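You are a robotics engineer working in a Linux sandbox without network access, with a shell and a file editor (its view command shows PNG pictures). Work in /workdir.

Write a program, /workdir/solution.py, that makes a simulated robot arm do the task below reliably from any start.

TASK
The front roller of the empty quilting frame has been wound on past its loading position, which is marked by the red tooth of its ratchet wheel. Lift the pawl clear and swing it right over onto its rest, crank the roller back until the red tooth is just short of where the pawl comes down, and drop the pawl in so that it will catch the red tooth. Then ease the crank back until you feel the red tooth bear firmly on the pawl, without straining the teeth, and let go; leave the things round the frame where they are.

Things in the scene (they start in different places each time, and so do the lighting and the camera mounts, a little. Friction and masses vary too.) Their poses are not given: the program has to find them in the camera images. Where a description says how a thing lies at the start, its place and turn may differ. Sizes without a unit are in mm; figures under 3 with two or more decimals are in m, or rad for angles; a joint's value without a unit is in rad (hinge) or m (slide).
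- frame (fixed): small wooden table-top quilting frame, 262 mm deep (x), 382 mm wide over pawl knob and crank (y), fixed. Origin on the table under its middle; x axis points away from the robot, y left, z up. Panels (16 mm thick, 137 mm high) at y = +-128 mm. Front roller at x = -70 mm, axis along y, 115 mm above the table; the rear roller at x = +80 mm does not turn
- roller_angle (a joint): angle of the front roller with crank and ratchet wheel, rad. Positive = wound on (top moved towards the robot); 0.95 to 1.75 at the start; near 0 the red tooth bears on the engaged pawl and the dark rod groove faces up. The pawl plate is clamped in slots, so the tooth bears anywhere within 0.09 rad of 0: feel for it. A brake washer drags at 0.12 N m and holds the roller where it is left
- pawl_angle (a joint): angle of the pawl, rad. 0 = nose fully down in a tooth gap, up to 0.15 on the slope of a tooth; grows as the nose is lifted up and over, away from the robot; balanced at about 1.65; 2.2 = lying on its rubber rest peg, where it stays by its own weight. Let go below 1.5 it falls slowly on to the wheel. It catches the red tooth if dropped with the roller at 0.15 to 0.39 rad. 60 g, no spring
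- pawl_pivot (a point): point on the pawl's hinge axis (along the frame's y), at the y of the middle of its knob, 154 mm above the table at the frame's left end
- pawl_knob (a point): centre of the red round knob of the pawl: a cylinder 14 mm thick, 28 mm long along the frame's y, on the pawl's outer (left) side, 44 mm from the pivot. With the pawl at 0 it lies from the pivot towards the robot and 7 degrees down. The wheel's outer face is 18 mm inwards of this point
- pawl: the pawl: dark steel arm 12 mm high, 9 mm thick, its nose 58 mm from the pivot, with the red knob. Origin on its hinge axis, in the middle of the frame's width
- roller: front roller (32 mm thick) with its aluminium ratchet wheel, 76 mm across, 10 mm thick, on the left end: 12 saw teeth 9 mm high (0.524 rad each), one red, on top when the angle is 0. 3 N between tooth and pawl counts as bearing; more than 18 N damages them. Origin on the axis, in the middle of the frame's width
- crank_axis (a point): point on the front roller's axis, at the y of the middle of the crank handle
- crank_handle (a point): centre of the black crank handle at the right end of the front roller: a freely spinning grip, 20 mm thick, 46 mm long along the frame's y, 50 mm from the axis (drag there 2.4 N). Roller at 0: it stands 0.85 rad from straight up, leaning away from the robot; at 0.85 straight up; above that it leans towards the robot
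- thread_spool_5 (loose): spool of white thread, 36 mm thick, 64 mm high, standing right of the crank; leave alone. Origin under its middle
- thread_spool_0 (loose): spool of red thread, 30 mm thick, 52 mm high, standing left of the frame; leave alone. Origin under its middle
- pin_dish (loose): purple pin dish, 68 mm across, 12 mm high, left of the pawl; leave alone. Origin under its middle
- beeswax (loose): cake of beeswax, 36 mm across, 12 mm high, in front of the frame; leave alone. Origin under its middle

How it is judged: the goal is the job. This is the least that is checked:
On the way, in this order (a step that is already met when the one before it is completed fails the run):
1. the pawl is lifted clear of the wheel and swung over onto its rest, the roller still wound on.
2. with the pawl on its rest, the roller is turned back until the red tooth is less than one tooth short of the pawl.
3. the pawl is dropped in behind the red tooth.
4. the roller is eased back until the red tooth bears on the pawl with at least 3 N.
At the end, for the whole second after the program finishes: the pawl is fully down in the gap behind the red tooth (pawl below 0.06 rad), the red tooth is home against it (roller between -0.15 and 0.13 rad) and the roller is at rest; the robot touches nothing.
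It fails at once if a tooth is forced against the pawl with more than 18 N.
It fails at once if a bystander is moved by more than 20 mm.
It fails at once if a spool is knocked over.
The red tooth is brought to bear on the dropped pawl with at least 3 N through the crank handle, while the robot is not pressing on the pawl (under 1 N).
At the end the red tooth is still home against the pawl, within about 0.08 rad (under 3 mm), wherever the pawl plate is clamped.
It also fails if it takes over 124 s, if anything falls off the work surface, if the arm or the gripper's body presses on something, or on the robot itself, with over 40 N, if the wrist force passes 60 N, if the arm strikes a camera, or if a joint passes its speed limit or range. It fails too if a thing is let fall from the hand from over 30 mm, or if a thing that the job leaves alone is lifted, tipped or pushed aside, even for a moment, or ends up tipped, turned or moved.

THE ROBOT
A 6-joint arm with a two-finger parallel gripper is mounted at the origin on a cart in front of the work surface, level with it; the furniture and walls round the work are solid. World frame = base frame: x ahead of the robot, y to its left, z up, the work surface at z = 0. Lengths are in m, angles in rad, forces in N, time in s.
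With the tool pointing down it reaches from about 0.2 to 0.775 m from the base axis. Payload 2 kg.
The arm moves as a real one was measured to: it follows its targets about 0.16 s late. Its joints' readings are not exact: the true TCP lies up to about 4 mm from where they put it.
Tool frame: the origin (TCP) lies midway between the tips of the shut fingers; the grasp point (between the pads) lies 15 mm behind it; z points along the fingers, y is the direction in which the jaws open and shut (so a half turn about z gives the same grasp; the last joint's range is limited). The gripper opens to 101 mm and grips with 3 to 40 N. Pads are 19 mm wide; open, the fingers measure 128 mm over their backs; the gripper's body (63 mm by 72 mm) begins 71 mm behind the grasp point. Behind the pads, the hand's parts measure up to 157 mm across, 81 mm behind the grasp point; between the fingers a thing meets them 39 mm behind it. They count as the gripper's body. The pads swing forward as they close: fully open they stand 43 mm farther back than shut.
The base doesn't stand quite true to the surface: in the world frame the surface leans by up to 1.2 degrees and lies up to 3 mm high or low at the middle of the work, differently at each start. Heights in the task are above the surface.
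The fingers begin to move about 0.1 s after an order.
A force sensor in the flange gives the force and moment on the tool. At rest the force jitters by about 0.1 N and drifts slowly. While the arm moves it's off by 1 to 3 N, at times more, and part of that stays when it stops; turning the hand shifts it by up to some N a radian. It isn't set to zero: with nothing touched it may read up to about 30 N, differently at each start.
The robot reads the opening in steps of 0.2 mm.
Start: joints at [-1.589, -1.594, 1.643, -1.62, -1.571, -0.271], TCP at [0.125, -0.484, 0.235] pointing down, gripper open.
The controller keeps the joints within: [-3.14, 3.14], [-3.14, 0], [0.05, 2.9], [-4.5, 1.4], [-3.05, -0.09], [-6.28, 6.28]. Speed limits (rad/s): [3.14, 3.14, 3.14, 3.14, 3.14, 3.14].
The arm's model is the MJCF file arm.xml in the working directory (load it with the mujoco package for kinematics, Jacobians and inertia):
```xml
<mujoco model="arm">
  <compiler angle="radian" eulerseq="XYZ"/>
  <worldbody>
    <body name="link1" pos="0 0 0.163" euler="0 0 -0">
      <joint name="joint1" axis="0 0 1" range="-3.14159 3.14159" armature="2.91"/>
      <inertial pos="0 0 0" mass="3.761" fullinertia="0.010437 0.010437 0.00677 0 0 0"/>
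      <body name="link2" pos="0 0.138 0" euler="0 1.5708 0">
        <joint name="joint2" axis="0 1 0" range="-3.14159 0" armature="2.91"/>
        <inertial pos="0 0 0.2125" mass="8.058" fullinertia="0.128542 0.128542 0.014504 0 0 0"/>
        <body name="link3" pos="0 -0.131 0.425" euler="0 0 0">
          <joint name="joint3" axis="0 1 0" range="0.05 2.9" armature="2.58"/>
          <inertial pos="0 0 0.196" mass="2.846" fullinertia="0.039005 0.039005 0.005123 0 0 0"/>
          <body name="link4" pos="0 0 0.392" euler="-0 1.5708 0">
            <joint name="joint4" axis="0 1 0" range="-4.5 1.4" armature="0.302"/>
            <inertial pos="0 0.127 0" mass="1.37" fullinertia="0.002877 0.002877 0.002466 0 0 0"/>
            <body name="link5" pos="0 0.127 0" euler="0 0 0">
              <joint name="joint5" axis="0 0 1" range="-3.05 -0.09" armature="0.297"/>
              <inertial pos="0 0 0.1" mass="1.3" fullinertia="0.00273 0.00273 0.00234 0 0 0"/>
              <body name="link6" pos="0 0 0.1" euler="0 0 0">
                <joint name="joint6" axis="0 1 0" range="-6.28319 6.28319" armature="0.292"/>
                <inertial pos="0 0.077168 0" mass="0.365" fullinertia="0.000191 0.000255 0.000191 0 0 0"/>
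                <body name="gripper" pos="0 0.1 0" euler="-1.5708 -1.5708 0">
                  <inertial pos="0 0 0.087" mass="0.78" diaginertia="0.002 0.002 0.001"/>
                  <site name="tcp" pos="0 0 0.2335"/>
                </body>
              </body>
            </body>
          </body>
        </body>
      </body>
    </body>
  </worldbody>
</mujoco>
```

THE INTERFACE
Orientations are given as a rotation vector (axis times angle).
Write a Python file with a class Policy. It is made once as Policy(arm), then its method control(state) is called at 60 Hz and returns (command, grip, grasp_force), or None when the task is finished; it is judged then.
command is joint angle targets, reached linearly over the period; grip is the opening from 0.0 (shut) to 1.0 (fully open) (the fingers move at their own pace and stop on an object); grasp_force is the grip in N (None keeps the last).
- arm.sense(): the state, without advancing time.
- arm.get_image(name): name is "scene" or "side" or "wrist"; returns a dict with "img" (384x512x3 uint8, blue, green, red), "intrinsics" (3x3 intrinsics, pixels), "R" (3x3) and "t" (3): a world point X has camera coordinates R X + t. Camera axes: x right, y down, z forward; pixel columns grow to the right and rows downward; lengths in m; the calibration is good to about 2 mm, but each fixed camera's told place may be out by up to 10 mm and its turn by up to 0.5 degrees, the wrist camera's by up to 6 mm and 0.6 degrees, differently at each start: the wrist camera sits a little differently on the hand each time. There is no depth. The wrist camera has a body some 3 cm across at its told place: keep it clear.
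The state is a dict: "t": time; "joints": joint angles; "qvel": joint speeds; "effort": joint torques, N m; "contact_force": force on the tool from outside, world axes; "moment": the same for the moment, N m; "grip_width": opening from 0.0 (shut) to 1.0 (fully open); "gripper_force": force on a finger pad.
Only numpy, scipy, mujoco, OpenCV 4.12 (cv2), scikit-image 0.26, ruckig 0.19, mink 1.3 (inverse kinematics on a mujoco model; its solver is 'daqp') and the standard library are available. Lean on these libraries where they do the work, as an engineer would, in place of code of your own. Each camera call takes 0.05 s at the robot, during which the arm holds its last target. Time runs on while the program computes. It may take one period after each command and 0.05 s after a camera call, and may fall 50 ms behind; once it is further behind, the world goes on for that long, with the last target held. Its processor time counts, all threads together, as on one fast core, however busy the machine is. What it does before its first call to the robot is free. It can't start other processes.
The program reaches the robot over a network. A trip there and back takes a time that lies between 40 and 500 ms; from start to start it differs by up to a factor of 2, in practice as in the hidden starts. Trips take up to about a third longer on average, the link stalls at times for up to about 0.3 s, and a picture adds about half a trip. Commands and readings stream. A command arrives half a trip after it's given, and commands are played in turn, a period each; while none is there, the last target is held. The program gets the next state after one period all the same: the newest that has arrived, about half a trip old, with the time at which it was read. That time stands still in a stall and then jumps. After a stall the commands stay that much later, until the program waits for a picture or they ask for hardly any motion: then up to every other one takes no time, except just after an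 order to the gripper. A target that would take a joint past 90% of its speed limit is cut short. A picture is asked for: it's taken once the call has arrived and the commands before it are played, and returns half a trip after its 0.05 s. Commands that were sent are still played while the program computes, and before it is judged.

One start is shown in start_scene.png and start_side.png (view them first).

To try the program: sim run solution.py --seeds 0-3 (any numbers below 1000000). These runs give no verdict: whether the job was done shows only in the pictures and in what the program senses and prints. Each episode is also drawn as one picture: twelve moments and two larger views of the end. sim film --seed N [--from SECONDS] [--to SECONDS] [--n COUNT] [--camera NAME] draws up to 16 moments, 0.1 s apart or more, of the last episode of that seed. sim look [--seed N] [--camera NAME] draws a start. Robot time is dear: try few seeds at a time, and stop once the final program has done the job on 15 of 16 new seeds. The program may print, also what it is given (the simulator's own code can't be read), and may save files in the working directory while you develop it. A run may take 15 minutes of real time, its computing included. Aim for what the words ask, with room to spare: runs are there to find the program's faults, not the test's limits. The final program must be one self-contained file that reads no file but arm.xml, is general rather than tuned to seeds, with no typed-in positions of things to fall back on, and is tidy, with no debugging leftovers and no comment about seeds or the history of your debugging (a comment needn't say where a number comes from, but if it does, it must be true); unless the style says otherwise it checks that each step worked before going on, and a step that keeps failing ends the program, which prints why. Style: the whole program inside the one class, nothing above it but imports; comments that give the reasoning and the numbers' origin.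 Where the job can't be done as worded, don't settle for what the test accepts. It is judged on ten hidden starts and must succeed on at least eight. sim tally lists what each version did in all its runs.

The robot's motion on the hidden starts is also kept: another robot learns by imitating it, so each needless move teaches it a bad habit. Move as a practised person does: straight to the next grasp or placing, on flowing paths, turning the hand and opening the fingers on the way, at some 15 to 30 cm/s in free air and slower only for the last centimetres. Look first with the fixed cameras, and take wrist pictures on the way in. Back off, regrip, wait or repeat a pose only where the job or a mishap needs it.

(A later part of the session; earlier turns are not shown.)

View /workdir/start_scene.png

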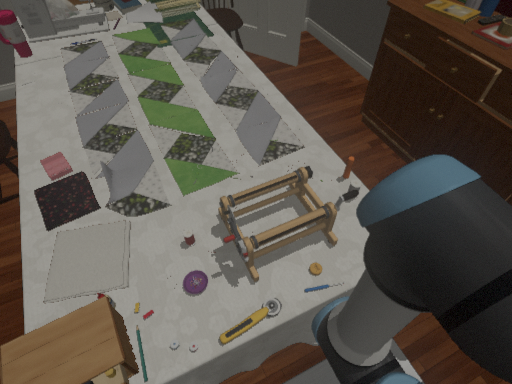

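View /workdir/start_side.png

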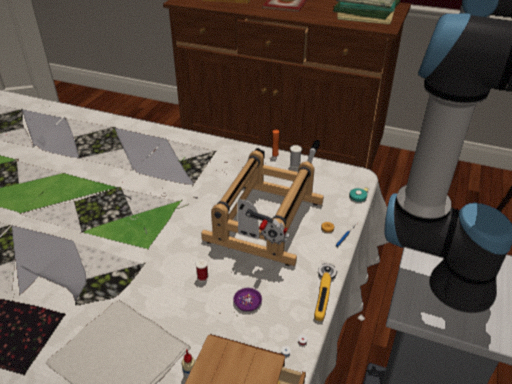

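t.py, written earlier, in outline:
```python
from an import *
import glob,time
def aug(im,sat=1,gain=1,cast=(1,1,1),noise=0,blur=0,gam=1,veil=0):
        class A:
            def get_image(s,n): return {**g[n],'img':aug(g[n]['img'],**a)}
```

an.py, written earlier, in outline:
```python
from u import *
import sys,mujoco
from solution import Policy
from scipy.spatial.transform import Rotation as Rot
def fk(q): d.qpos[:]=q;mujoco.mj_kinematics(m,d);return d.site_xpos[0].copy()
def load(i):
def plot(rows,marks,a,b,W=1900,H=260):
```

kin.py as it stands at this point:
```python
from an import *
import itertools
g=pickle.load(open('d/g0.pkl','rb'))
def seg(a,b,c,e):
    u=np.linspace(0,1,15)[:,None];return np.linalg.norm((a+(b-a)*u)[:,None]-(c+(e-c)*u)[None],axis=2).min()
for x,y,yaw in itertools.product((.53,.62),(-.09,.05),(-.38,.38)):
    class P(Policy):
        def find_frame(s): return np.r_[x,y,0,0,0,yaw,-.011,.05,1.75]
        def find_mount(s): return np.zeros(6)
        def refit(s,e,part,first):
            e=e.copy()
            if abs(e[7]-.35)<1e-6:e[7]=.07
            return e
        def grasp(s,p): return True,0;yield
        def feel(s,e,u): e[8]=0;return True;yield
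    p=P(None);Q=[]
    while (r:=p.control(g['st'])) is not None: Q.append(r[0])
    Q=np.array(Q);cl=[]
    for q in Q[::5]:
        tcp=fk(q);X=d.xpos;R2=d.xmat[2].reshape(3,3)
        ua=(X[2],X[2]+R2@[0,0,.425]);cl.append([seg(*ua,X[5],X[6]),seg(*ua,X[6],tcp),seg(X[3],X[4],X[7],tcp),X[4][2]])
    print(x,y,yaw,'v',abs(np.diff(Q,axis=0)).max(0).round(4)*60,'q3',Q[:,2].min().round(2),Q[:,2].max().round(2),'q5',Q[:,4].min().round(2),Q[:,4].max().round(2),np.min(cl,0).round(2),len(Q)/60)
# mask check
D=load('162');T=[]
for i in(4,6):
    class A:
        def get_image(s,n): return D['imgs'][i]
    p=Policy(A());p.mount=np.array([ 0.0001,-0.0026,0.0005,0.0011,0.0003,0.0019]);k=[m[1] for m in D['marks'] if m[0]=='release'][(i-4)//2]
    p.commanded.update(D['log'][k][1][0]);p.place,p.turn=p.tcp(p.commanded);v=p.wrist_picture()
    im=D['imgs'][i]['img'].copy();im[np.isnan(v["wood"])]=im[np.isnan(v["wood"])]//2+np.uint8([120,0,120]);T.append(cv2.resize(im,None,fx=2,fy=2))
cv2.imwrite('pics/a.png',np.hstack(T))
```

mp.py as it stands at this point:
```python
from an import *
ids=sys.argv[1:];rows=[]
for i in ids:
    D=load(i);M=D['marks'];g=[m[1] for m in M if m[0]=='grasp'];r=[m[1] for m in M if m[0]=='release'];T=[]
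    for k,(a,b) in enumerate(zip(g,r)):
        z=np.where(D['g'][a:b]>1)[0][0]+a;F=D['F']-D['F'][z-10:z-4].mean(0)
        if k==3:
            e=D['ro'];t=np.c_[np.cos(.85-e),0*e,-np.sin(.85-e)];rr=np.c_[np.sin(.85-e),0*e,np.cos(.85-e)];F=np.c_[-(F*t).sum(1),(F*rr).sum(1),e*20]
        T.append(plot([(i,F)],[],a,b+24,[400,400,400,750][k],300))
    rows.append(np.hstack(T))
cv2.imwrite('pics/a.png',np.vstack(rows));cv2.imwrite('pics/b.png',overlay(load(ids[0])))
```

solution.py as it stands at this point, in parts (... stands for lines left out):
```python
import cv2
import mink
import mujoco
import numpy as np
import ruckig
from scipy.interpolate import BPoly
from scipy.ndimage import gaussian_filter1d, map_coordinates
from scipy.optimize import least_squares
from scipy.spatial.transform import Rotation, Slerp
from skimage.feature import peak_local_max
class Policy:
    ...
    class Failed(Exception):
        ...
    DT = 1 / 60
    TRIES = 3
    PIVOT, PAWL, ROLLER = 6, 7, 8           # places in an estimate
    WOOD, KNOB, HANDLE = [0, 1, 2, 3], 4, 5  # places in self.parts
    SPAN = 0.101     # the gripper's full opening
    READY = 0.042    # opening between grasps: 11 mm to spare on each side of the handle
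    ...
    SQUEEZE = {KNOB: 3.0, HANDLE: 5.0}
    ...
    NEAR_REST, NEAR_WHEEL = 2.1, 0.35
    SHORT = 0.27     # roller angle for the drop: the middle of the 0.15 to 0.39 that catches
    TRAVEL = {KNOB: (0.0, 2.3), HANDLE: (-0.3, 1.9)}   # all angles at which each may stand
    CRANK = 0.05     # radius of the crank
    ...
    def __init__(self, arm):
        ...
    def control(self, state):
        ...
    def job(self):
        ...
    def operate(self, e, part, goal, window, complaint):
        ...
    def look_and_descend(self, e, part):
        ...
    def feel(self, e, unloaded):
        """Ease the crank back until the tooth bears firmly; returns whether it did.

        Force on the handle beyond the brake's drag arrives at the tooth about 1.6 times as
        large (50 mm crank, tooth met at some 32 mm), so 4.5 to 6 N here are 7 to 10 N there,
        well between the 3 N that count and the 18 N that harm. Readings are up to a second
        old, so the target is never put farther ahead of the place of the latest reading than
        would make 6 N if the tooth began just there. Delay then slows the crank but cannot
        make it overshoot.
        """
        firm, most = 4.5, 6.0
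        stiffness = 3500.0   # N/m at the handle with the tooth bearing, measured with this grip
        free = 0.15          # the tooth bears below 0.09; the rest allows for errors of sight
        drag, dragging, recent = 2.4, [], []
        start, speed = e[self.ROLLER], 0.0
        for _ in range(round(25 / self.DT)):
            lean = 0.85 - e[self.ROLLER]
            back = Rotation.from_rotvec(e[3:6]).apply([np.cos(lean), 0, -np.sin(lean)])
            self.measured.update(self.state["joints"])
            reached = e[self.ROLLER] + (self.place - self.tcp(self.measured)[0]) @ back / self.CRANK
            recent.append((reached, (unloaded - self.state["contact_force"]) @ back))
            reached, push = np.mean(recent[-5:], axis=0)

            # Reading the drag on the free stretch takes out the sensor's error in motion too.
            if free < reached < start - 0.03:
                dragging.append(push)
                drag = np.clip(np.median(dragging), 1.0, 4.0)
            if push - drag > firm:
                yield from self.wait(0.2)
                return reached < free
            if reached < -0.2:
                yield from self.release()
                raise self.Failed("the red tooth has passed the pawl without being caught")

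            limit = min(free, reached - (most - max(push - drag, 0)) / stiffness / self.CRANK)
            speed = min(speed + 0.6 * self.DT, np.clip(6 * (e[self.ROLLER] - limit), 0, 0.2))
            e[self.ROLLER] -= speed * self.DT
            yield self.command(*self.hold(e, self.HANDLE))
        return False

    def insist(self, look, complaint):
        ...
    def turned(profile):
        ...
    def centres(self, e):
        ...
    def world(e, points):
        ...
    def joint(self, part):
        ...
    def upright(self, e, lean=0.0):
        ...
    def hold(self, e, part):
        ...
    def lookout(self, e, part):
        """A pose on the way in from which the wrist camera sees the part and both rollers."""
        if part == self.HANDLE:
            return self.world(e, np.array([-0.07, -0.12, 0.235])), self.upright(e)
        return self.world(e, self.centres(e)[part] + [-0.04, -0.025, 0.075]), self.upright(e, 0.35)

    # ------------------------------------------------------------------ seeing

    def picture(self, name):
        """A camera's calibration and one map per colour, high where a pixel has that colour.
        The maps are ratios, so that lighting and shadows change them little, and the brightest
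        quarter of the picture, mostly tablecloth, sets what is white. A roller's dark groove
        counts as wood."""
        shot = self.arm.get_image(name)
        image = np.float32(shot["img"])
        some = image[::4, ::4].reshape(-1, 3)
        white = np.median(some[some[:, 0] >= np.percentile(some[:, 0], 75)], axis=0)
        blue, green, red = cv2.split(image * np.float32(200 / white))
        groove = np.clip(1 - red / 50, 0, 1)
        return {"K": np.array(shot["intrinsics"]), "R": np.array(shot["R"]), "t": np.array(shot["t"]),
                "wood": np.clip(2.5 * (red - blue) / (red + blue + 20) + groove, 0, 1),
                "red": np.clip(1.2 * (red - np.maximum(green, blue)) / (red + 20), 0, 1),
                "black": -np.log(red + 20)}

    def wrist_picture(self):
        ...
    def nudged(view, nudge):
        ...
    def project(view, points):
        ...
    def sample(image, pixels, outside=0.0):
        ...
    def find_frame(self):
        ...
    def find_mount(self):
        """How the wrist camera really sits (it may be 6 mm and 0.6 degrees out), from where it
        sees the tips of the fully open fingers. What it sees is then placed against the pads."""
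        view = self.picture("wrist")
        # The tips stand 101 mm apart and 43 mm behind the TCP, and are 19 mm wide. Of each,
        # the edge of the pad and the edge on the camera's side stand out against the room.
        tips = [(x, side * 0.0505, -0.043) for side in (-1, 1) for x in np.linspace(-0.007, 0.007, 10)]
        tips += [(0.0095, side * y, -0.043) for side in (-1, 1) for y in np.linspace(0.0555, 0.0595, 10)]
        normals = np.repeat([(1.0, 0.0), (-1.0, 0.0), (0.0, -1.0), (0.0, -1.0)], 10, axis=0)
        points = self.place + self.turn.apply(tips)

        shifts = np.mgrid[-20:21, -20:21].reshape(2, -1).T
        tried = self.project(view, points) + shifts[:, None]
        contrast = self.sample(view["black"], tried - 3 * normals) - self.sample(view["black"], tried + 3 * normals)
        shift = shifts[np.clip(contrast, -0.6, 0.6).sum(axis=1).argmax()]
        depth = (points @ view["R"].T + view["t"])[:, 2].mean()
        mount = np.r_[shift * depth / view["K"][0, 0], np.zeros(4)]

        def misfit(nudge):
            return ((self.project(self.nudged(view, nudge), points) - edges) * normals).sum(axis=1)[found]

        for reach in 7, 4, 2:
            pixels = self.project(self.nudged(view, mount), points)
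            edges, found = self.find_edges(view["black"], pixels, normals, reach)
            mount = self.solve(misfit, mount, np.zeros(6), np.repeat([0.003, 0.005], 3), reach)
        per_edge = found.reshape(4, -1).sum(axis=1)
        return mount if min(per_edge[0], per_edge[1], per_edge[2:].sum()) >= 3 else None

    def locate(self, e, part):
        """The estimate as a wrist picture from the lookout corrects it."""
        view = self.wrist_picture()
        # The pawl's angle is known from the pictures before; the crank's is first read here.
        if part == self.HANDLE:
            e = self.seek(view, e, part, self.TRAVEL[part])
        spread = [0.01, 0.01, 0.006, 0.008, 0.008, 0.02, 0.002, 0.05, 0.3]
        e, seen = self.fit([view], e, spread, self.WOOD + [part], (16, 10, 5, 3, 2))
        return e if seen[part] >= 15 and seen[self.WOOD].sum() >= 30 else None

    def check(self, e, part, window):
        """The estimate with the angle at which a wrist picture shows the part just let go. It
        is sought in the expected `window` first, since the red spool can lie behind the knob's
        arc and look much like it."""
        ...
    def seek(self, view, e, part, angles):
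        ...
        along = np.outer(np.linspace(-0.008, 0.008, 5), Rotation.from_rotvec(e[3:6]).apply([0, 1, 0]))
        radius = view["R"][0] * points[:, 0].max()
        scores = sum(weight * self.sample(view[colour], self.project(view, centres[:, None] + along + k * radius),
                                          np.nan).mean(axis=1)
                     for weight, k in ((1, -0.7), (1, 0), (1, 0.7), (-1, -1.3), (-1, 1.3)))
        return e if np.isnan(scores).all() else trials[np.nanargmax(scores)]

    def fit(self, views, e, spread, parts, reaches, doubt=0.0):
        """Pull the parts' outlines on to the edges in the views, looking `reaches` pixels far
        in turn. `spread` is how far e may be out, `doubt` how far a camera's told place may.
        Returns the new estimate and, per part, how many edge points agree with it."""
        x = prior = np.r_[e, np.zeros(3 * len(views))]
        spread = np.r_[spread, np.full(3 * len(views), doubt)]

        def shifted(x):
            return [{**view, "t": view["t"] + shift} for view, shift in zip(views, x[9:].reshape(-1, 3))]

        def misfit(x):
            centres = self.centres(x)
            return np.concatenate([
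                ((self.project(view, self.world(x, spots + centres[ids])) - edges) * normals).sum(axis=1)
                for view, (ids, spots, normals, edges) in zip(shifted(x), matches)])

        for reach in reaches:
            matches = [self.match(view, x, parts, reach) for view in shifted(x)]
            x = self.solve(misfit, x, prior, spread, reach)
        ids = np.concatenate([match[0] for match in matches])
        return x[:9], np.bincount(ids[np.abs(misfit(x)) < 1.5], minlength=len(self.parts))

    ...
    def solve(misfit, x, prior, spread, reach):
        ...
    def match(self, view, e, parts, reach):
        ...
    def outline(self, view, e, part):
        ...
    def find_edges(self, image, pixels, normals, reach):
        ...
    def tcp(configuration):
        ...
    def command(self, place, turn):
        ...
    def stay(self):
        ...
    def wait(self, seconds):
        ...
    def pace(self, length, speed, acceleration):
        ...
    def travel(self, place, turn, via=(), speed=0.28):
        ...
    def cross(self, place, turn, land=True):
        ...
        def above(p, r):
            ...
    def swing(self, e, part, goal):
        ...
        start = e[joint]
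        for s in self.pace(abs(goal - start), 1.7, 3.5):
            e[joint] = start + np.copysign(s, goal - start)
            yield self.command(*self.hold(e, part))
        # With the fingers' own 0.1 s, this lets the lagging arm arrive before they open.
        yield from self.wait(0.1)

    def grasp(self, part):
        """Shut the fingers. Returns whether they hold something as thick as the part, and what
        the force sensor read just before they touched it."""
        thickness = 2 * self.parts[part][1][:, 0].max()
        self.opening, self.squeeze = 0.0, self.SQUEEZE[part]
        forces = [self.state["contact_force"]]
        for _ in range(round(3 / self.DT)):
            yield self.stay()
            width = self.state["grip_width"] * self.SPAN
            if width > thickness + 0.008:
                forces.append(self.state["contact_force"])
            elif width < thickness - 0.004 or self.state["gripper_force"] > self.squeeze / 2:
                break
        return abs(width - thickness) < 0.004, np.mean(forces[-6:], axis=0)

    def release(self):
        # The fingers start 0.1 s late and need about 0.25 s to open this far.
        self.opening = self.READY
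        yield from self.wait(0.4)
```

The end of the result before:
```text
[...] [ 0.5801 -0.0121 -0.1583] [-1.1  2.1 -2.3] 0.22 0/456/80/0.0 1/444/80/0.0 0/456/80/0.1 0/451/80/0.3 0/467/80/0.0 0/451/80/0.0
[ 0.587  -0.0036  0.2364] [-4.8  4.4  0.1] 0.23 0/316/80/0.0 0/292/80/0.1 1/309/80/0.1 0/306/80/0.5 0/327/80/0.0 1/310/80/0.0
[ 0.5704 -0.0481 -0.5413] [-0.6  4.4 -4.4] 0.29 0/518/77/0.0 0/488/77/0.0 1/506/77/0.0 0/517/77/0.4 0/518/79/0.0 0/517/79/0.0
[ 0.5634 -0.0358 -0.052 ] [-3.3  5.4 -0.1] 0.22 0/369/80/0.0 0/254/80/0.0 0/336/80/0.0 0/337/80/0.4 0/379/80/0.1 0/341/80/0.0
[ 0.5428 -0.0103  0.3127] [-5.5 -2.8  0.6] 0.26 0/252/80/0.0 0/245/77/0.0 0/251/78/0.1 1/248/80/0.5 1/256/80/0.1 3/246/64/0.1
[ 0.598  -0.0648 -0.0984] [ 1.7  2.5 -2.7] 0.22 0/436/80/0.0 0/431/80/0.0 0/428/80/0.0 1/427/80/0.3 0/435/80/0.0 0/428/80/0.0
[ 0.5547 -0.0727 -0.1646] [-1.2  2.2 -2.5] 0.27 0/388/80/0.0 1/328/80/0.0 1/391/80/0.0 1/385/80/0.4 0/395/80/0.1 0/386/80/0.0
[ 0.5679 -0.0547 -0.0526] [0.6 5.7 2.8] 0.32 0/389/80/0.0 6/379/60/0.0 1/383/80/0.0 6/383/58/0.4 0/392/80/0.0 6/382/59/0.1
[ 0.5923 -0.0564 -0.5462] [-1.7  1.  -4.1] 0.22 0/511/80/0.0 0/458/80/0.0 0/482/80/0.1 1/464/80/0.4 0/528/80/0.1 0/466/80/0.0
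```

```bash
cd /workdir; cat > st.py <<'E'
from t import *
for i in sys.argv[1:]:
    D=load(i);M=D['marks'];tr=[m[1] for m in M if m[0]=='travel'];rl=[m[1] for m in M if m[0]=='release']
    ks=[tr[1]-1,rl[0],tr[3]-1,rl[1],rl[2],rl[3]];W=[None,(1.95,2.4),None,(.19,.35),(-.15,.3),(-.2,.17)];out=[]
    for j,(ii,cam,e,parts) in enumerate(D['fits'][1:7]):
        errs=[];part=parts[-1]
        for a in AUG*(4 if W[j] is None else 1):
            class A:
                def get_image(s,n): return {**D['imgs'][2 if s.m else ii],'img':aug(D['imgs'][2 if s.m else ii]['img'],**a)}
            ar=A();ar.m=1;p=Policy(ar);p.commanded.update(D['log'][0][0]['joints']);p.place,p.turn=p.tcp(p.commanded);p.mount=p.find_mount();ar.m=0
            p.commanded.update(D['log'][ks[j]][1][0]);p.place,p.turn=p.tcp(p.commanded)
            g=e.copy()
            if W[j] is None: g[:6]+=rng.uniform(-1,1,6)*np.array([.015,.015,.008,.015,.015,.03])*(1 if j==0 else .5);r=p.locate(g,part)
            else: r=p.check(g,part,W[j])
            errs.append(99 if r is None else np.linalg.norm(p.hold(r,part)[0]-p.hold(e,part)[0])*1e3)
        out.append(np.sort(errs)[[len(errs)//2,-2,-1]].round(1))
    print(i,*out)
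E
python st.py 432 840 019 653 442; sed -i 's/((.53,.62),(-.09,.05),(-.38,.38))/((.52,.65),(-.12,.05),(-.62,.45))/; s/def refit(s,e,part,first)/def locate(s,e,part): return e\n        def check(s,e,part,w)/' kin.py; python kin.py | grep -v Done
```

```text
432 [2.  6.  9.2] [0.3 0.3 0.7] [0.8 1.6 1.7] [0.1 0.1 0.4] [0.1 0.1 0.6] [0.1 0.1 0.5]
840 [ 1.   9.2 99. ] [0.2 0.4 0.7] [0.5 2.4 2.9] [0.1 0.1 0.4] [0.1 0.2 0.7] [0.1 0.1 0.5]
019 [ 1.3 11.1 99. ] [0.5 0.5 0.6] [1.  4.9 6.2] [0.3 0.3 0.4] [0.1 0.2 0.5] [0.1 0.1 0.5]
653 [ 1.7  6.  99. ] [0.5 0.5 0.7] [2.3 3.4 3.5] [0.6 0.7 0.7] [0.9 0.9 1. ] [0.7 0.7 0.8]
442 [0.7 2.2 8. ] [0.7 0.8 0.9] [2.7 3.4 4.2] [0.8 0.8 0.8] [1.  1.  1.2] [0.8 0.8 0.9]
0.52 -0.12 -0.62 v [0.972 0.624 0.726 1.722 0.618 1.44 ] q3 1.33 2.17 q5 -1.99 -1.46 [0.32 0.36 0.16 0.34] 20.95
0.52 -0.12 0.45 v [0.774 0.948 0.888 1.11  0.936 0.762] q3 1.34 2.56 q5 -1.57 -0.9 [0.22 0.25 0.19 0.38] 20.4
0.52 0.05 -0.62 v [1.092 0.642 0.708 1.332 0.804 1.5  ] q3 1.25 2.23 q5 -2.15 -1.48 [0.31 0.3  0.15 0.36] 21.45
0.52 0.05 0.45 v [1.224 0.852 1.056 1.47  0.588 1.212] q3 1.5 2.63 q5 -1.57 -1.17 [0.19 0.23 0.19 0.34] 20.95
0.65 -0.12 -0.62 v [0.756 0.57  0.846 1.644 0.582 1.224] q3 0.8 1.95 q5 -1.98 -1.48 [0.36 0.41 0.16 0.34] 21.25
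0.65 -0.12 0.45 v [0.678 0.852 1.128 1.344 0.81  0.648] q3 0.87 2.38 q5 -1.57 -0.99 [0.27 0.37 0.19 0.36] 20.666666666666668
0.65 0.05 -0.62 v [0.852 0.72  1.02  1.368 0.75  1.254] q3 0.69 2.0 q5 -2.12 -1.5 [0.36 0.36 0.15 0.35] 21.716666666666665
0.65 0.05 0.45 v [0.798 0.768 1.014 1.83  0.48  0.75 ] q3 1.08 2.38 q5 -1.57 -1.22 [0.27 0.31 0.19 0.34] 21.15
```

```bash
cd /workdir; python - <<'E'
s=open('solution.py').read()
def rep(a,b):
    global s
    assert s.count(a)==1,a
    s=s.replace(a,b)
a=s.index("        shifts = np.mgrid[-20:21");b=s.index("        def misfit(nudge)")
s=s[:a]+'''        mount = np.r_[self.best_shift(view, [("black", points, normals)]), np.zeros(3)]

'''+s[b:]
rep('''        # The pawl's angle is known from the pictures before; the crank's is first read here.
        if part == self.HANDLE:
            e = self.seek(view, e, part, self.TRAVEL[part])
''','''        if part == self.HANDLE:
            # The wrist camera has placed the frame already, but not yet seen the crank's angle.
            e = self.seek(view, e, part, self.TRAVEL[part])
        else:
            # The fixed cameras may have put the whole frame a centimetre or two out.
            outlines = []
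            for each in self.WOOD + [part]:
                spots, normals, _ = self.outline(view, e, each)
                outlines.append((self.parts[each][0], self.world(e, spots + self.centres(e)[each]), normals))
            e = np.r_[e[:3] + self.best_shift(view, outlines) @ view["R"], e[3:]]
''')
rep("(16, 10, 5, 3, 2)","(10, 7, 5, 3, 2)")
rep('''    def fit(self, views''','''    def best_shift(self, view, outlines):
        """The shift across the line of sight, in the camera's axes and up to 25 mm, that lays
        the outlines (colour, points, normals) best on edges of their colours."""
        steps = np.arange(-0.025, 0.0251, 0.002)
        shifts = np.array([(x, y, 0) for x in steps for y in steps])
        scores = 0
        for colour, points, normals in outlines:
            pixels = self.project(view, points + (shifts @ view["R"])[:, None])
            inside, outside = (self.sample(view[colour], pixels + k * normals, np.nan) for k in (-4, 4))
            scores += np.clip(np.nan_to_num(inside - outside), -0.6, 0.6).sum(axis=1)
        return shifts[scores.argmax()]

    def fit(self, views''')
open('solution.py','w').write(s)
E
python st.py 432 840 019 653 442; python t.py | awk '{print}' | grep -c FAIL;  python t.py | head -8
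```

```text
432 [1.4 3.5 3.6] [0.3 0.3 0.6] [0.7 1.6 1.7] [0.1 0.1 0.4] [0.1 0.2 0.6] [0.1 0.1 0.5]
840 [0.8 2.9 3.8] [0.2 0.4 0.7] [0.5 2.4 2.6] [0.1 0.1 0.5] [0.1 0.3 0.7] [0.1 0.1 0.5]
019 [1.  2.3 3.2] [0.5 0.5 0.6] [0.9 4.9 6.3] [0.3 0.3 0.4] [0.1 0.1 0.4] [0.1 0.1 0.4]
653 [1.2 2.6 3.1] [0.5 0.5 0.6] [2.3 3.4 3.5] [0.6 0.7 0.7] [0.9 0.9 0.9] [0.7 0.7 0.8]
442 [0.7 1.9 2.2] [0.7 0.7 0.9] [2.7 3.4 4.1] [0.8 0.8 0.8] [0.9 1.  1.2] [0.8 0.9 0.9]
0
[ 0.5538 -0.0258  0.2433] [-1.2  2.2 -2.5] 0.21 0/255/80/0.0 0/246/80/0.0 1/248/80/0.0 0/257/80/0.5 0/261/80/0.0 0/254/80/0.0
[ 0.5727 -0.0669 -0.3015] [ 0.4  5.3 -0.7] 0.20 0/470/80/0.0 3/349/80/0.1 1/421/80/0.0 0/465/80/0.3 0/475/80/0.0 1/442/80/0.0
[ 0.5829 -0.0328 -0.2069] [-0.3  5.8  1.7] 0.22 0/447/80/0.0 0/444/80/0.0 1/448/80/0.0 0/450/80/0.4 0/451/80/0.1 0/447/80/0.1
[ 0.5787  0.0365 -0.1888] [-5.   4.2 -0.4] 0.22 0/471/80/0.0 0/452/80/0.0 0/457/80/0.0 1/454/80/0.4 0/475/80/0.0 1/461/80/0.0
[ 0.5442 -0.0513 -0.09  ] [ 0.2 -2.7  1. ] 0.22 0/401/80/0.0 1/396/80/0.0 0/400/80/0.0 1/394/80/0.4 1/402/80/0.1 0/395/80/0.0
[0.5996 0.0115 0.2023] [-1.1 -0.4  4. ] 0.22 0/336/80/0.0 0/299/80/0.0 0/322/80/0.0 0/318/80/0.3 0/355/80/0.0 0/327/80/0.0
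[ 0.5796 -0.006   0.3638] [-1.2  4.2  3.2] 0.21 0/250/80/0.0 0/243/80/0.0 1/248/80/0.0 0/250/80/0.4 1/261/80/0.0 0/243/80/0.1
[ 0.5655 -0.0631 -0.1267] [2.2 0.9 1.4] 0.22 0/431/80/0.0 0/417/80/0.0 0/430/80/0.1 1/425/80/0.4 1/432/80/0.1 0/431/80/0.0
```

```bash
cd /workdir; sed 's/^        out.append/        out.append/; s/^            errs.append(\(.*\))$/            errs.append(\1)\n            if j==2 and errs[-1]>2.5: print(a,(r-e).round(4),(p.hold(r,part)[0]-p.hold(e,part)[0]).round(4))/' st.py > st2.py; python st2.py 019 840;  python -c "
from an import *
cv2.imwrite('pics/b.png',overlay(load('019')))"
```

View /workdir/pics/b.png

```text
{'veil': 20, 'gain': 1.2, 'noise': 2} [ 0.0021  0.0006 -0.0059  0.0003  0.0114  0.0018  0.      0.      0.0976] [-0.0007  0.0007 -0.0059]
{'veil': 20, 'gain': 1.2, 'noise': 2} [ 0.002  -0.0008 -0.006  -0.0066  0.0108 -0.0006  0.      0.      0.0861] [-0.0006  0.0005 -0.0047]
{'veil': 20, 'gain': 1.2, 'noise': 2} [ 0.0018 -0.0011 -0.0058 -0.0071  0.0135 -0.0015  0.      0.      0.0863] [-0.0006  0.0004 -0.0042]
{'veil': 20, 'gain': 1.2, 'noise': 2} [ 0.0019  0.0003 -0.0057 -0.0006  0.0129  0.0006  0.      0.      0.0951] [-0.0007  0.0006 -0.0054]
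019 [1.2 2.7 3. ] [0.4 0.5 0.6] [1.  5.5 6. ] [0.2 0.3 0.4] [0.1 0.1 0.4] [0.1 0.1 0.4]
{'cast': (0.8, 0.95, 1.1), 'gam': 0.8, 'blur': 0.8} [ 0.0014  0.0004 -0.001   0.0053 -0.0074 -0.0047  0.      0.     -0.0107] [ 0.0001  0.0005 -0.0026]
840 [0.8 2.9 3.8] [0.2 0.4 0.7] [0.5 2.4 2.6] [0.1 0.1 0.5] [0.1 0.3 0.7] [0.1 0.1 0.5]
```

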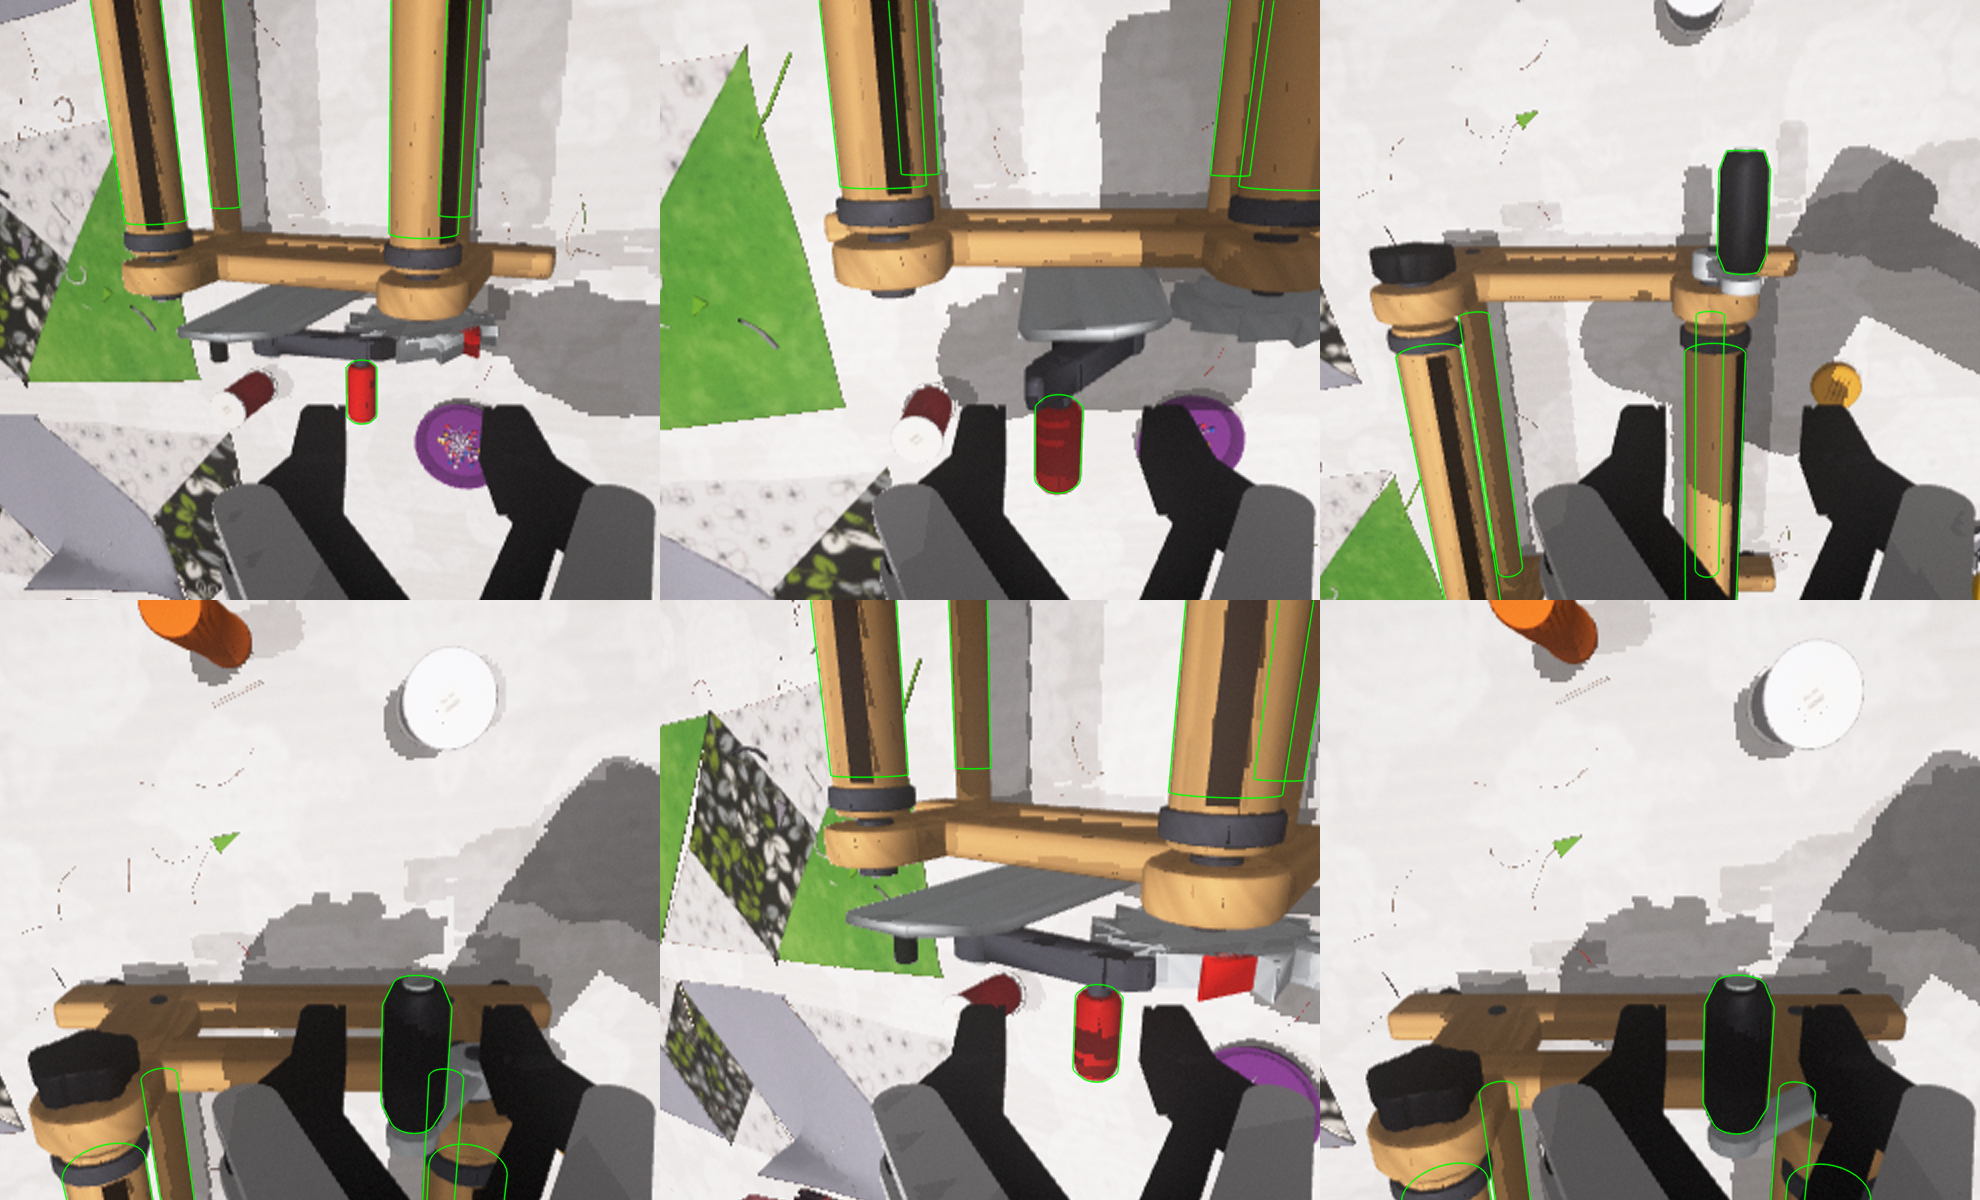

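```bash
cd /workdir; python - <<'E'
s=open('solution.py').read()
def rep(a,b):
    global s
    assert s.count(a)==1,a
    s=s.replace(a,b)
rep('''        blue, green, red = cv2.split(image * np.float32(200 / white))
''','''        black = np.percentile(some.mean(axis=1), 2)
        blue, green, red = cv2.split(np.float32(200 * np.maximum(image - black, 0) / (white - black)))
''')
rep('''        The maps are ratios, so that lighting and shadows change them little, and the brightest
        quarter of the picture, mostly tablecloth, sets what is white. A roller's dark groove
        counts as wood."""''','''        The maps are ratios, so that shadows change them little. Against tint and glare, the
        brightest quarter of the picture (mostly tablecloth) is taken as white and its darkest
        pixels as black. A roller's dark groove counts as wood."""''')
open('solution.py','w').write(s)
E
python st2.py 432 840 019 | cut -c1-200; python st.py 653 442 656; python t.py > o2; grep -c FAIL o2; cat o2
```

```text
432 [1.4 3.5 3.5] [0.2 0.3 0.7] [0.7 1.7 1.8] [0.1 0.1 0.6] [0.1 0.2 0.8] [0.1 0.1 0.7]
{'cast': (0.8, 0.95, 1.1), 'gam': 0.8, 'blur': 0.8} [ 0.0011  0.0002 -0.0014  0.0007 -0.0076 -0.0002  0.      0.     -0.0025] [ 0.0001  0.0003 -0.0025]
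{'cast': (0.8, 0.95, 1.1), 'gam': 0.8, 'blur': 0.8} [ 0.0015  0.0006 -0.0009  0.0058 -0.0086 -0.0027  0.      0.     -0.0079] [ 0.0001  0.0004 -0.0027]
840 [0.8 2.9 3.9] [0.2 0.2 0.8] [0.5 2.5 2.8] [0.1 0.1 0.5] [0.1 0.2 0.8] [0.1 0.1 0.6]
019 [1.  2.3 3.2] [0.4 0.4 0.6] [0.7 1.9 2.2] [0.3 0.3 0.4] [0.1 0.1 0.6] [0.1 0.2 0.5]
653 [1.1 3.  3.2] [0.5 0.6 0.7] [2.7 3.5 3.9] [0.6 0.6 0.7] [0.9 0.9 1. ] [0.7 0.8 0.8]
442 [1.7 2.8 2.8] [0.8 0.8 0.9] [2.5 3.3 3.4] [0.7 0.8 0.8] [0.9 0.9 1.2] [0.8 0.8 0.8]
656 [1.1 2.8 3.1] [0.6 0.6 0.7] [2.8 3.9 4. ] [0.6 0.6 0.6] [0.9 1.  1.2] [0.6 0.6 0.7]
0
[ 0.5539 -0.0259  0.2435] [-1.1  2.2 -2.5] 0.24 0/257/80/0.0 0/258/80/0.0 0/253/80/0.0 0/260/80/0.6 0/261/80/0.0 0/261/80/0.0
[ 0.5726 -0.0669 -0.3009] [ 0.4  5.3 -0.8] 0.23 0/473/80/0.0 1/458/80/0.0 1/456/80/0.1 0/476/80/0.4 0/474/80/0.1 0/475/80/0.0
[ 0.5829 -0.0326 -0.2063] [-0.3  5.8  1.7] 0.22 0/449/80/0.0 0/452/80/0.0 0/452/80/0.0 0/451/80/0.5 0/449/80/0.1 0/451/80/0.0
[ 0.5785  0.0365 -0.1894] [-5.   4.2 -0.3] 0.23 0/470/80/0.0 0/468/80/0.1 0/464/80/0.1 1/463/80/0.5 1/474/80/0.0 0/472/80/0.1
[ 0.5441 -0.05   -0.09  ] [ 0.2 -2.7  1. ] 0.22 0/399/80/0.0 0/401/80/0.0 0/399/80/0.0 0/401/80/0.5 1/403/80/0.1 0/400/80/0.0
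[0.5992 0.0113 0.2015] [-1.1 -0.4  3.9] 0.22 0/328/80/0.0 0/313/80/0.0 0/322/80/0.0 1/317/80/0.3 0/353/80/0.1 0/326/80/0.0
[ 0.5792 -0.0053  0.3641] [-1.2  4.3  3.2] 0.24 0/259/80/0.0 0/252/80/0.1 0/254/80/0.0 0/261/80/0.5 0/259/80/0.1 0/260/80/0.0
[ 0.5653 -0.0631 -0.1261] [2.2 0.9 1.4] 0.22 0/432/80/0.0 0/427/80/0.1 0/431/80/0.1 1/438/80/0.5 1/432/80/0.1 0/433/80/0.0
[ 0.5772 -0.0307 -0.1625] [-0.5  3.2  2.1] 0.25 0/424/80/0.0 1/371/80/0.0 0/407/80/0.0 1/448/80/0.5 0/450/80/0.1 0/431/80/0.1
[0.5765 0.032  0.3282] [-1.9  2.  -2.7] 0.23 0/264/80/0.0 0/256/80/0.0 0/257/80/0.0 1/262/80/0.4 1/272/80/0.1 0/263/80/0.0
[ 0.5903 -0.0724 -0.038 ] [-2.4  6.6 -0.2] 0.23 0/394/80/0.0 0/392/80/0.0 0/393/80/0.0 1/394/80/0.6 0/400/80/0.1 0/397/80/0.0
[ 0.5368 -0.106  -0.3463] [-0.2  4.2  4.6] 0.23 0/473/80/0.0 0/477/80/0.0 0/474/80/0.1 0/474/80/0.7 1/468/80/0.1 0/471/80/0.0
[ 0.5676 -0.062  -0.0725] [-0.9  0.5 -2.2] 0.22 0/391/60/0.0 4/403/80/0.0 4/397/80/0.0 5/400/80/0.6 6/404/80/0.1 2/394/65/0.0
[ 0.5318 -0.0792 -0.1609] [-0.9  5.7 -2. ] 0.20 0/443/80/0.0 1/437/80/0.0 1/438/80/0.1 1/440/80/0.6 0/442/80/0.0 1/440/80/0.0
[ 0.6293 -0.052  -0.3575] [-1.  -3.4 -0.6] 0.22 0/490/80/0.0 0/472/80/0.0 0/477/80/0.0 0/490/80/0.5 0/496/80/0.1 0/493/80/0.0
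[ 0.5996 -0.0185 -0.0279] [-3.5 -1.1  1.1] 0.23 0/399/80/0.0 0/363/80/0.0 0/365/80/0.0 1/397/80/0.5 0/400/80/0.1 0/392/80/0.0
[0.6335 0.0085 0.3596] [ 3.  -0.9 -1.7] 0.22 0/309/80/0.0 1/257/80/0.0 1/268/80/0.1 1/291/80/0.5 0/319/80/0.1 0/305/80/0.0
[ 0.5802 -0.0121 -0.1584] [-1.1  2.1 -2.3] 0.33 0/461/80/0.0 0/462/80/0.0 0/453/80/0.1 0/457/80/0.3 0/468/80/0.0 0/461/80/0.0
[ 0.5865 -0.0039  0.2359] [-4.8  4.4  0. ] 0.24 0/312/80/0.0 0/306/80/0.1 1/305/80/0.0 1/312/80/0.5 0/322/80/0.2 0/315/80/0.0
[ 0.5696 -0.0481 -0.5418] [-0.6  4.5 -4.5] 0.19 0/517/77/0.0 0/516/77/0.0 1/515/77/0.0 1/512/77/0.5 1/516/77/0.1 0/516/77/0.0
[ 0.5637 -0.036  -0.0528] [-3.3  5.4 -0.1] 0.22 0/392/80/0.0 0/357/80/0.0 0/368/80/0.0 1/402/80/0.5 0/399/80/0.1 0/388/80/0.0
[ 0.5426 -0.0101  0.3129] [-5.5 -2.8  0.6] 0.22 0/257/80/0.0 0/254/80/0.0 1/257/80/0.1 0/258/80/0.6 1/257/80/0.1 0/252/79/0.0
[ 0.5976 -0.0647 -0.0993] [ 1.7  2.5 -2.7] 0.21 0/433/80/0.0 0/441/80/0.0 1/430/80/0.0 1/427/80/0.3 1/433/80/0.0 0/431/80/0.0
[ 0.5545 -0.0729 -0.1656] [-1.2  2.2 -2.5] 0.26 0/434/80/0.0 1/421/80/0.1 1/423/80/0.0 1/437/80/0.6 0/436/80/0.1 0/433/80/0.0
[ 0.5676 -0.0547 -0.0538] [0.6 5.6 2.7] 0.24 0/394/80/0.0 0/395/80/0.1 1/393/80/0.1 1/405/80/0.5 0/393/80/0.1 0/393/80/0.1
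[ 0.5925 -0.0565 -0.5473] [-1.7  1.1 -4.1] 0.21 0/525/80/0.0 0/466/80/0.0 0/488/80/0.0 1/520/80/0.5 1/527/80/0.1 0/516/80/0.0
```

```bash
cd /workdir; python - <<'E'
s=open('solution.py').read()
def rep(a,b):
    global s
    assert s.count(a)==1,a
    s=s.replace(a,b)
a=s.index("    def grasp(");b=s.index("    def release(")
s=s[:a]+'''    def grasp(self, part):
        """Shut the fingers. Returns whether they hold something as thick as the part, and what
        the force sensor read just before they touched it."""
        thickness = 2 * self.parts[part][1][:, 0].max()
        self.opening, self.squeeze = 0.0, self.SQUEEZE[part]
        forces = [self.state["contact_force"]]
        for _ in range(round(2.5 / self.DT)):
            yield self.stay()
            gap = self.state["grip_width"] * self.SPAN - thickness
            if gap > 0.008:   # one pad may meet the part up to 4 mm early
                forces.append(self.state["contact_force"])
            elif gap < -0.004 or self.state["gripper_force"] > self.squeeze / 2:
                return gap >= -0.004, np.mean(forces[-6:], axis=0)
        return False, None

'''+s[b:]
rep('''                yield from self.wait(0.2)
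''','''                print(f"Felt {push - drag:.1f} N on the handle beyond {drag:.1f} N of drag.")
                yield from self.wait(0.2)
''')
open('solution.py','w').write(s)
E
cat > devend.py <<'E'

B2=Policy
class Policy(B2):
    n=0
    def look_and_descend(s,e,part):
        if part==4: s.L=e
        yield from super().look_and_descend(e,part)
    def swing(s,e,part,goal):
        s.n+=1
        if FAULT and s.n==1: goal=1.1
        if FAULT and s.n==3: goal=0.1
        yield from super().swing(e,part,goal)
    def job(s):
        yield from super().job()
        e=s.L;yield from s.cross(s.world(e,np.array([-.04,.13,.25])),s.upright(e),land=False);yield from s.wait(.2)
        s.locate(e,4);s.arm.get_image('side')
E
(cat solution.py devtail.py; echo FAULT=0; cat devend.py) > dev.py; (cat solution.py devtail.py; echo FAULT=1; cat devend.py) > devf.py; sim run dev.py --seeds 10 | tee out;  sim run devf.py --seeds 26 | tee -a out
python - $(grep -oP 'ID \K\d+' out) <<'E'
from an import *
T=[]
for i in sys.argv[1:]:
    D=load(i);e=D['fits'][-1][2];p=Policy(None);row=[]
    for c,h in((D['imgs'][-2],80),(D['imgs'][-1],32)):
        u=proj(c,p.world(e,np.array([-.05,.15,.14])))[0].astype(int);row.append(cv2.resize(c['img'][max(u[1]-h,0):u[1]+h,u[0]-h:u[0]+h],(640,640),interpolation=cv2.INTER_CUBIC))
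    T.append(np.hstack(row))
cv2.imwrite('pics/a.png',np.vstack(T))
E
sim film --seed 10 --from 4.5 --to 11 --n 16 --camera side
```

View /workdir/pics/a.png

```text
seed 10: ran (36.33 s, 0.14 s of it while the program computed)
  peaks (forces smoothed over 0.04 s; joint_speed as a share of its limit): {'wrist_N': 8.45, 'joint_speed': 0.58}
  printed:
    ID 268
    0.0 fit [ 0.5545 -0.0729  0.0002  0.0017  0.0142 -0.1656 -0.0119  0.0621  1.35  ] [ 91 114 127 102  80   0] d [-5.7 -5.9  0.2] 0.13s
    mount [-0.0048  0.0043  0.0034 -0.0015 -0.003  -0.0027]
    4.8 fit [ 0.5564 -0.0797  0.0052  0.0015  0.0073 -0.1533 -0.0122  0.0582  1.35  ] [15 35 19 42 37  0] d [-0.8 -3.5  5.1] 0.06s
    9.5 fit [ 0.5565 -0.0799  0.0048  0.0015  0.0066 -0.1531 -0.0122  2.1986  1.35  ] [10 10 13 14 34  0] d [ 0.  -0.2 -0.4] 0.04s
    12.1 fit [ 0.5551 -0.0791  0.0041  0.002   0.0087 -0.1497 -0.0122  2.1986  1.3558] [38 33  0 23  0 40] d [-1.4  0.8 -0.8] 0.04s
    16.3 fit [ 0.5546 -0.0789  0.0037  0.002   0.0085 -0.1497 -0.0122  2.1986  0.2661] [ 0 26  1 20  0 40] d [-0.5  0.2 -0.3] 0.04s
    22.2 fit [ 0.5561 -0.0798  0.0051  0.0014  0.0058 -0.1529 -0.0122  0.0576  1.35  ] [ 9 24 12 29 35  0] d [-0.4  0.1  0.3] 0.02s
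    Felt 4.5 N on the handle beyond 2.9 N of drag.
    30.3 fit [ 0.5546 -0.0789  0.0036  0.0019  0.0085 -0.1496 -0.0122  2.1986  0.0555] [ 0 21  1 11  0 40] d [ 0.   0.  -0.2] 0.04s
    Done: the red tooth bears on the pawl, roller at 0.06 rad.
    33.9 fit [ 0.5569 -0.0805  0.0037  0.0019  0.0068 -0.1511 -0.012   0.0599  1.35  ] [21 20  0 24 36  0] d [ 1.7 -1.8 -1.8] 0.05s
seed 10 drawn, picture: /workdir/pics/film_32_10.png
1 run
seed 26: ran (12.65 s, 0.16 s of it while the program computed)
  peaks (forces smoothed over 0.04 s; joint_speed as a share of its limit): {'wrist_N': 10.86, 'joint_speed': 0.59}
  printed:
    ID 081
    0.0 fit [ 0.5903 -0.0724 -0.0015 -0.0005  0.0056 -0.038  -0.0111  0.07    1.35  ] [ 76 111 101 106  80   0] d [ 5.  -3.3 -1.5] 0.14s
    mount [-0.0024  0.0066 -0.0003 -0.0027 -0.0007  0.0033]
    4.4 fit [ 0.5948 -0.0844  0.0017 -0.0019 -0.0066 -0.0399 -0.0103  0.0568  1.35  ] [14 31 19 40 36  0] d [-0.9 -5.3  4. ] 0.07s
    8.3 fit [ 0.5944 -0.0844  0.0014 -0.002  -0.007  -0.04   -0.0103  2.0241  1.35  ] [19 18  0 29  0  0] d [-0.3  0.  -0.3] 0.04s
    8.3 fit [ 0.5944 -0.0841  0.0015 -0.0023 -0.0071 -0.0401 -0.0102  0.8436  1.35  ] [19 18  0 29 33  0] d [-0.3  0.3 -0.2] 0.04s
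    10.0 fit [ 0.5951 -0.0795  0.0019 -0.0032 -0.008  -0.042  -0.0102  0.8436  1.35  ] [18 38 22 47  0  0] d [ 0.2 -0.  -1.7] 0.04s
    10.0 fit [ 0.5951 -0.0795  0.0019 -0.0029 -0.0081 -0.0417 -0.0102  0.8436  1.35  ] [18 40 22 47  0  0] d [ 0.2 -0.  -1.7] 0.04s
    10.0 fit [ 0.5951 -0.0795  0.0019 -0.0028 -0.0082 -0.0419 -0.0102  0.8436  1.35  ] [18 40 22 47  0  0] d [ 0.2 -0.  -1.7] 0.05s
    Stopped: the wrist camera does not show the knob or handle to be gripped
seed 26 drawn, picture: /workdir/pics/film_33_26.png
1 run
picture: /workdir/pics/part_0_10.png
```

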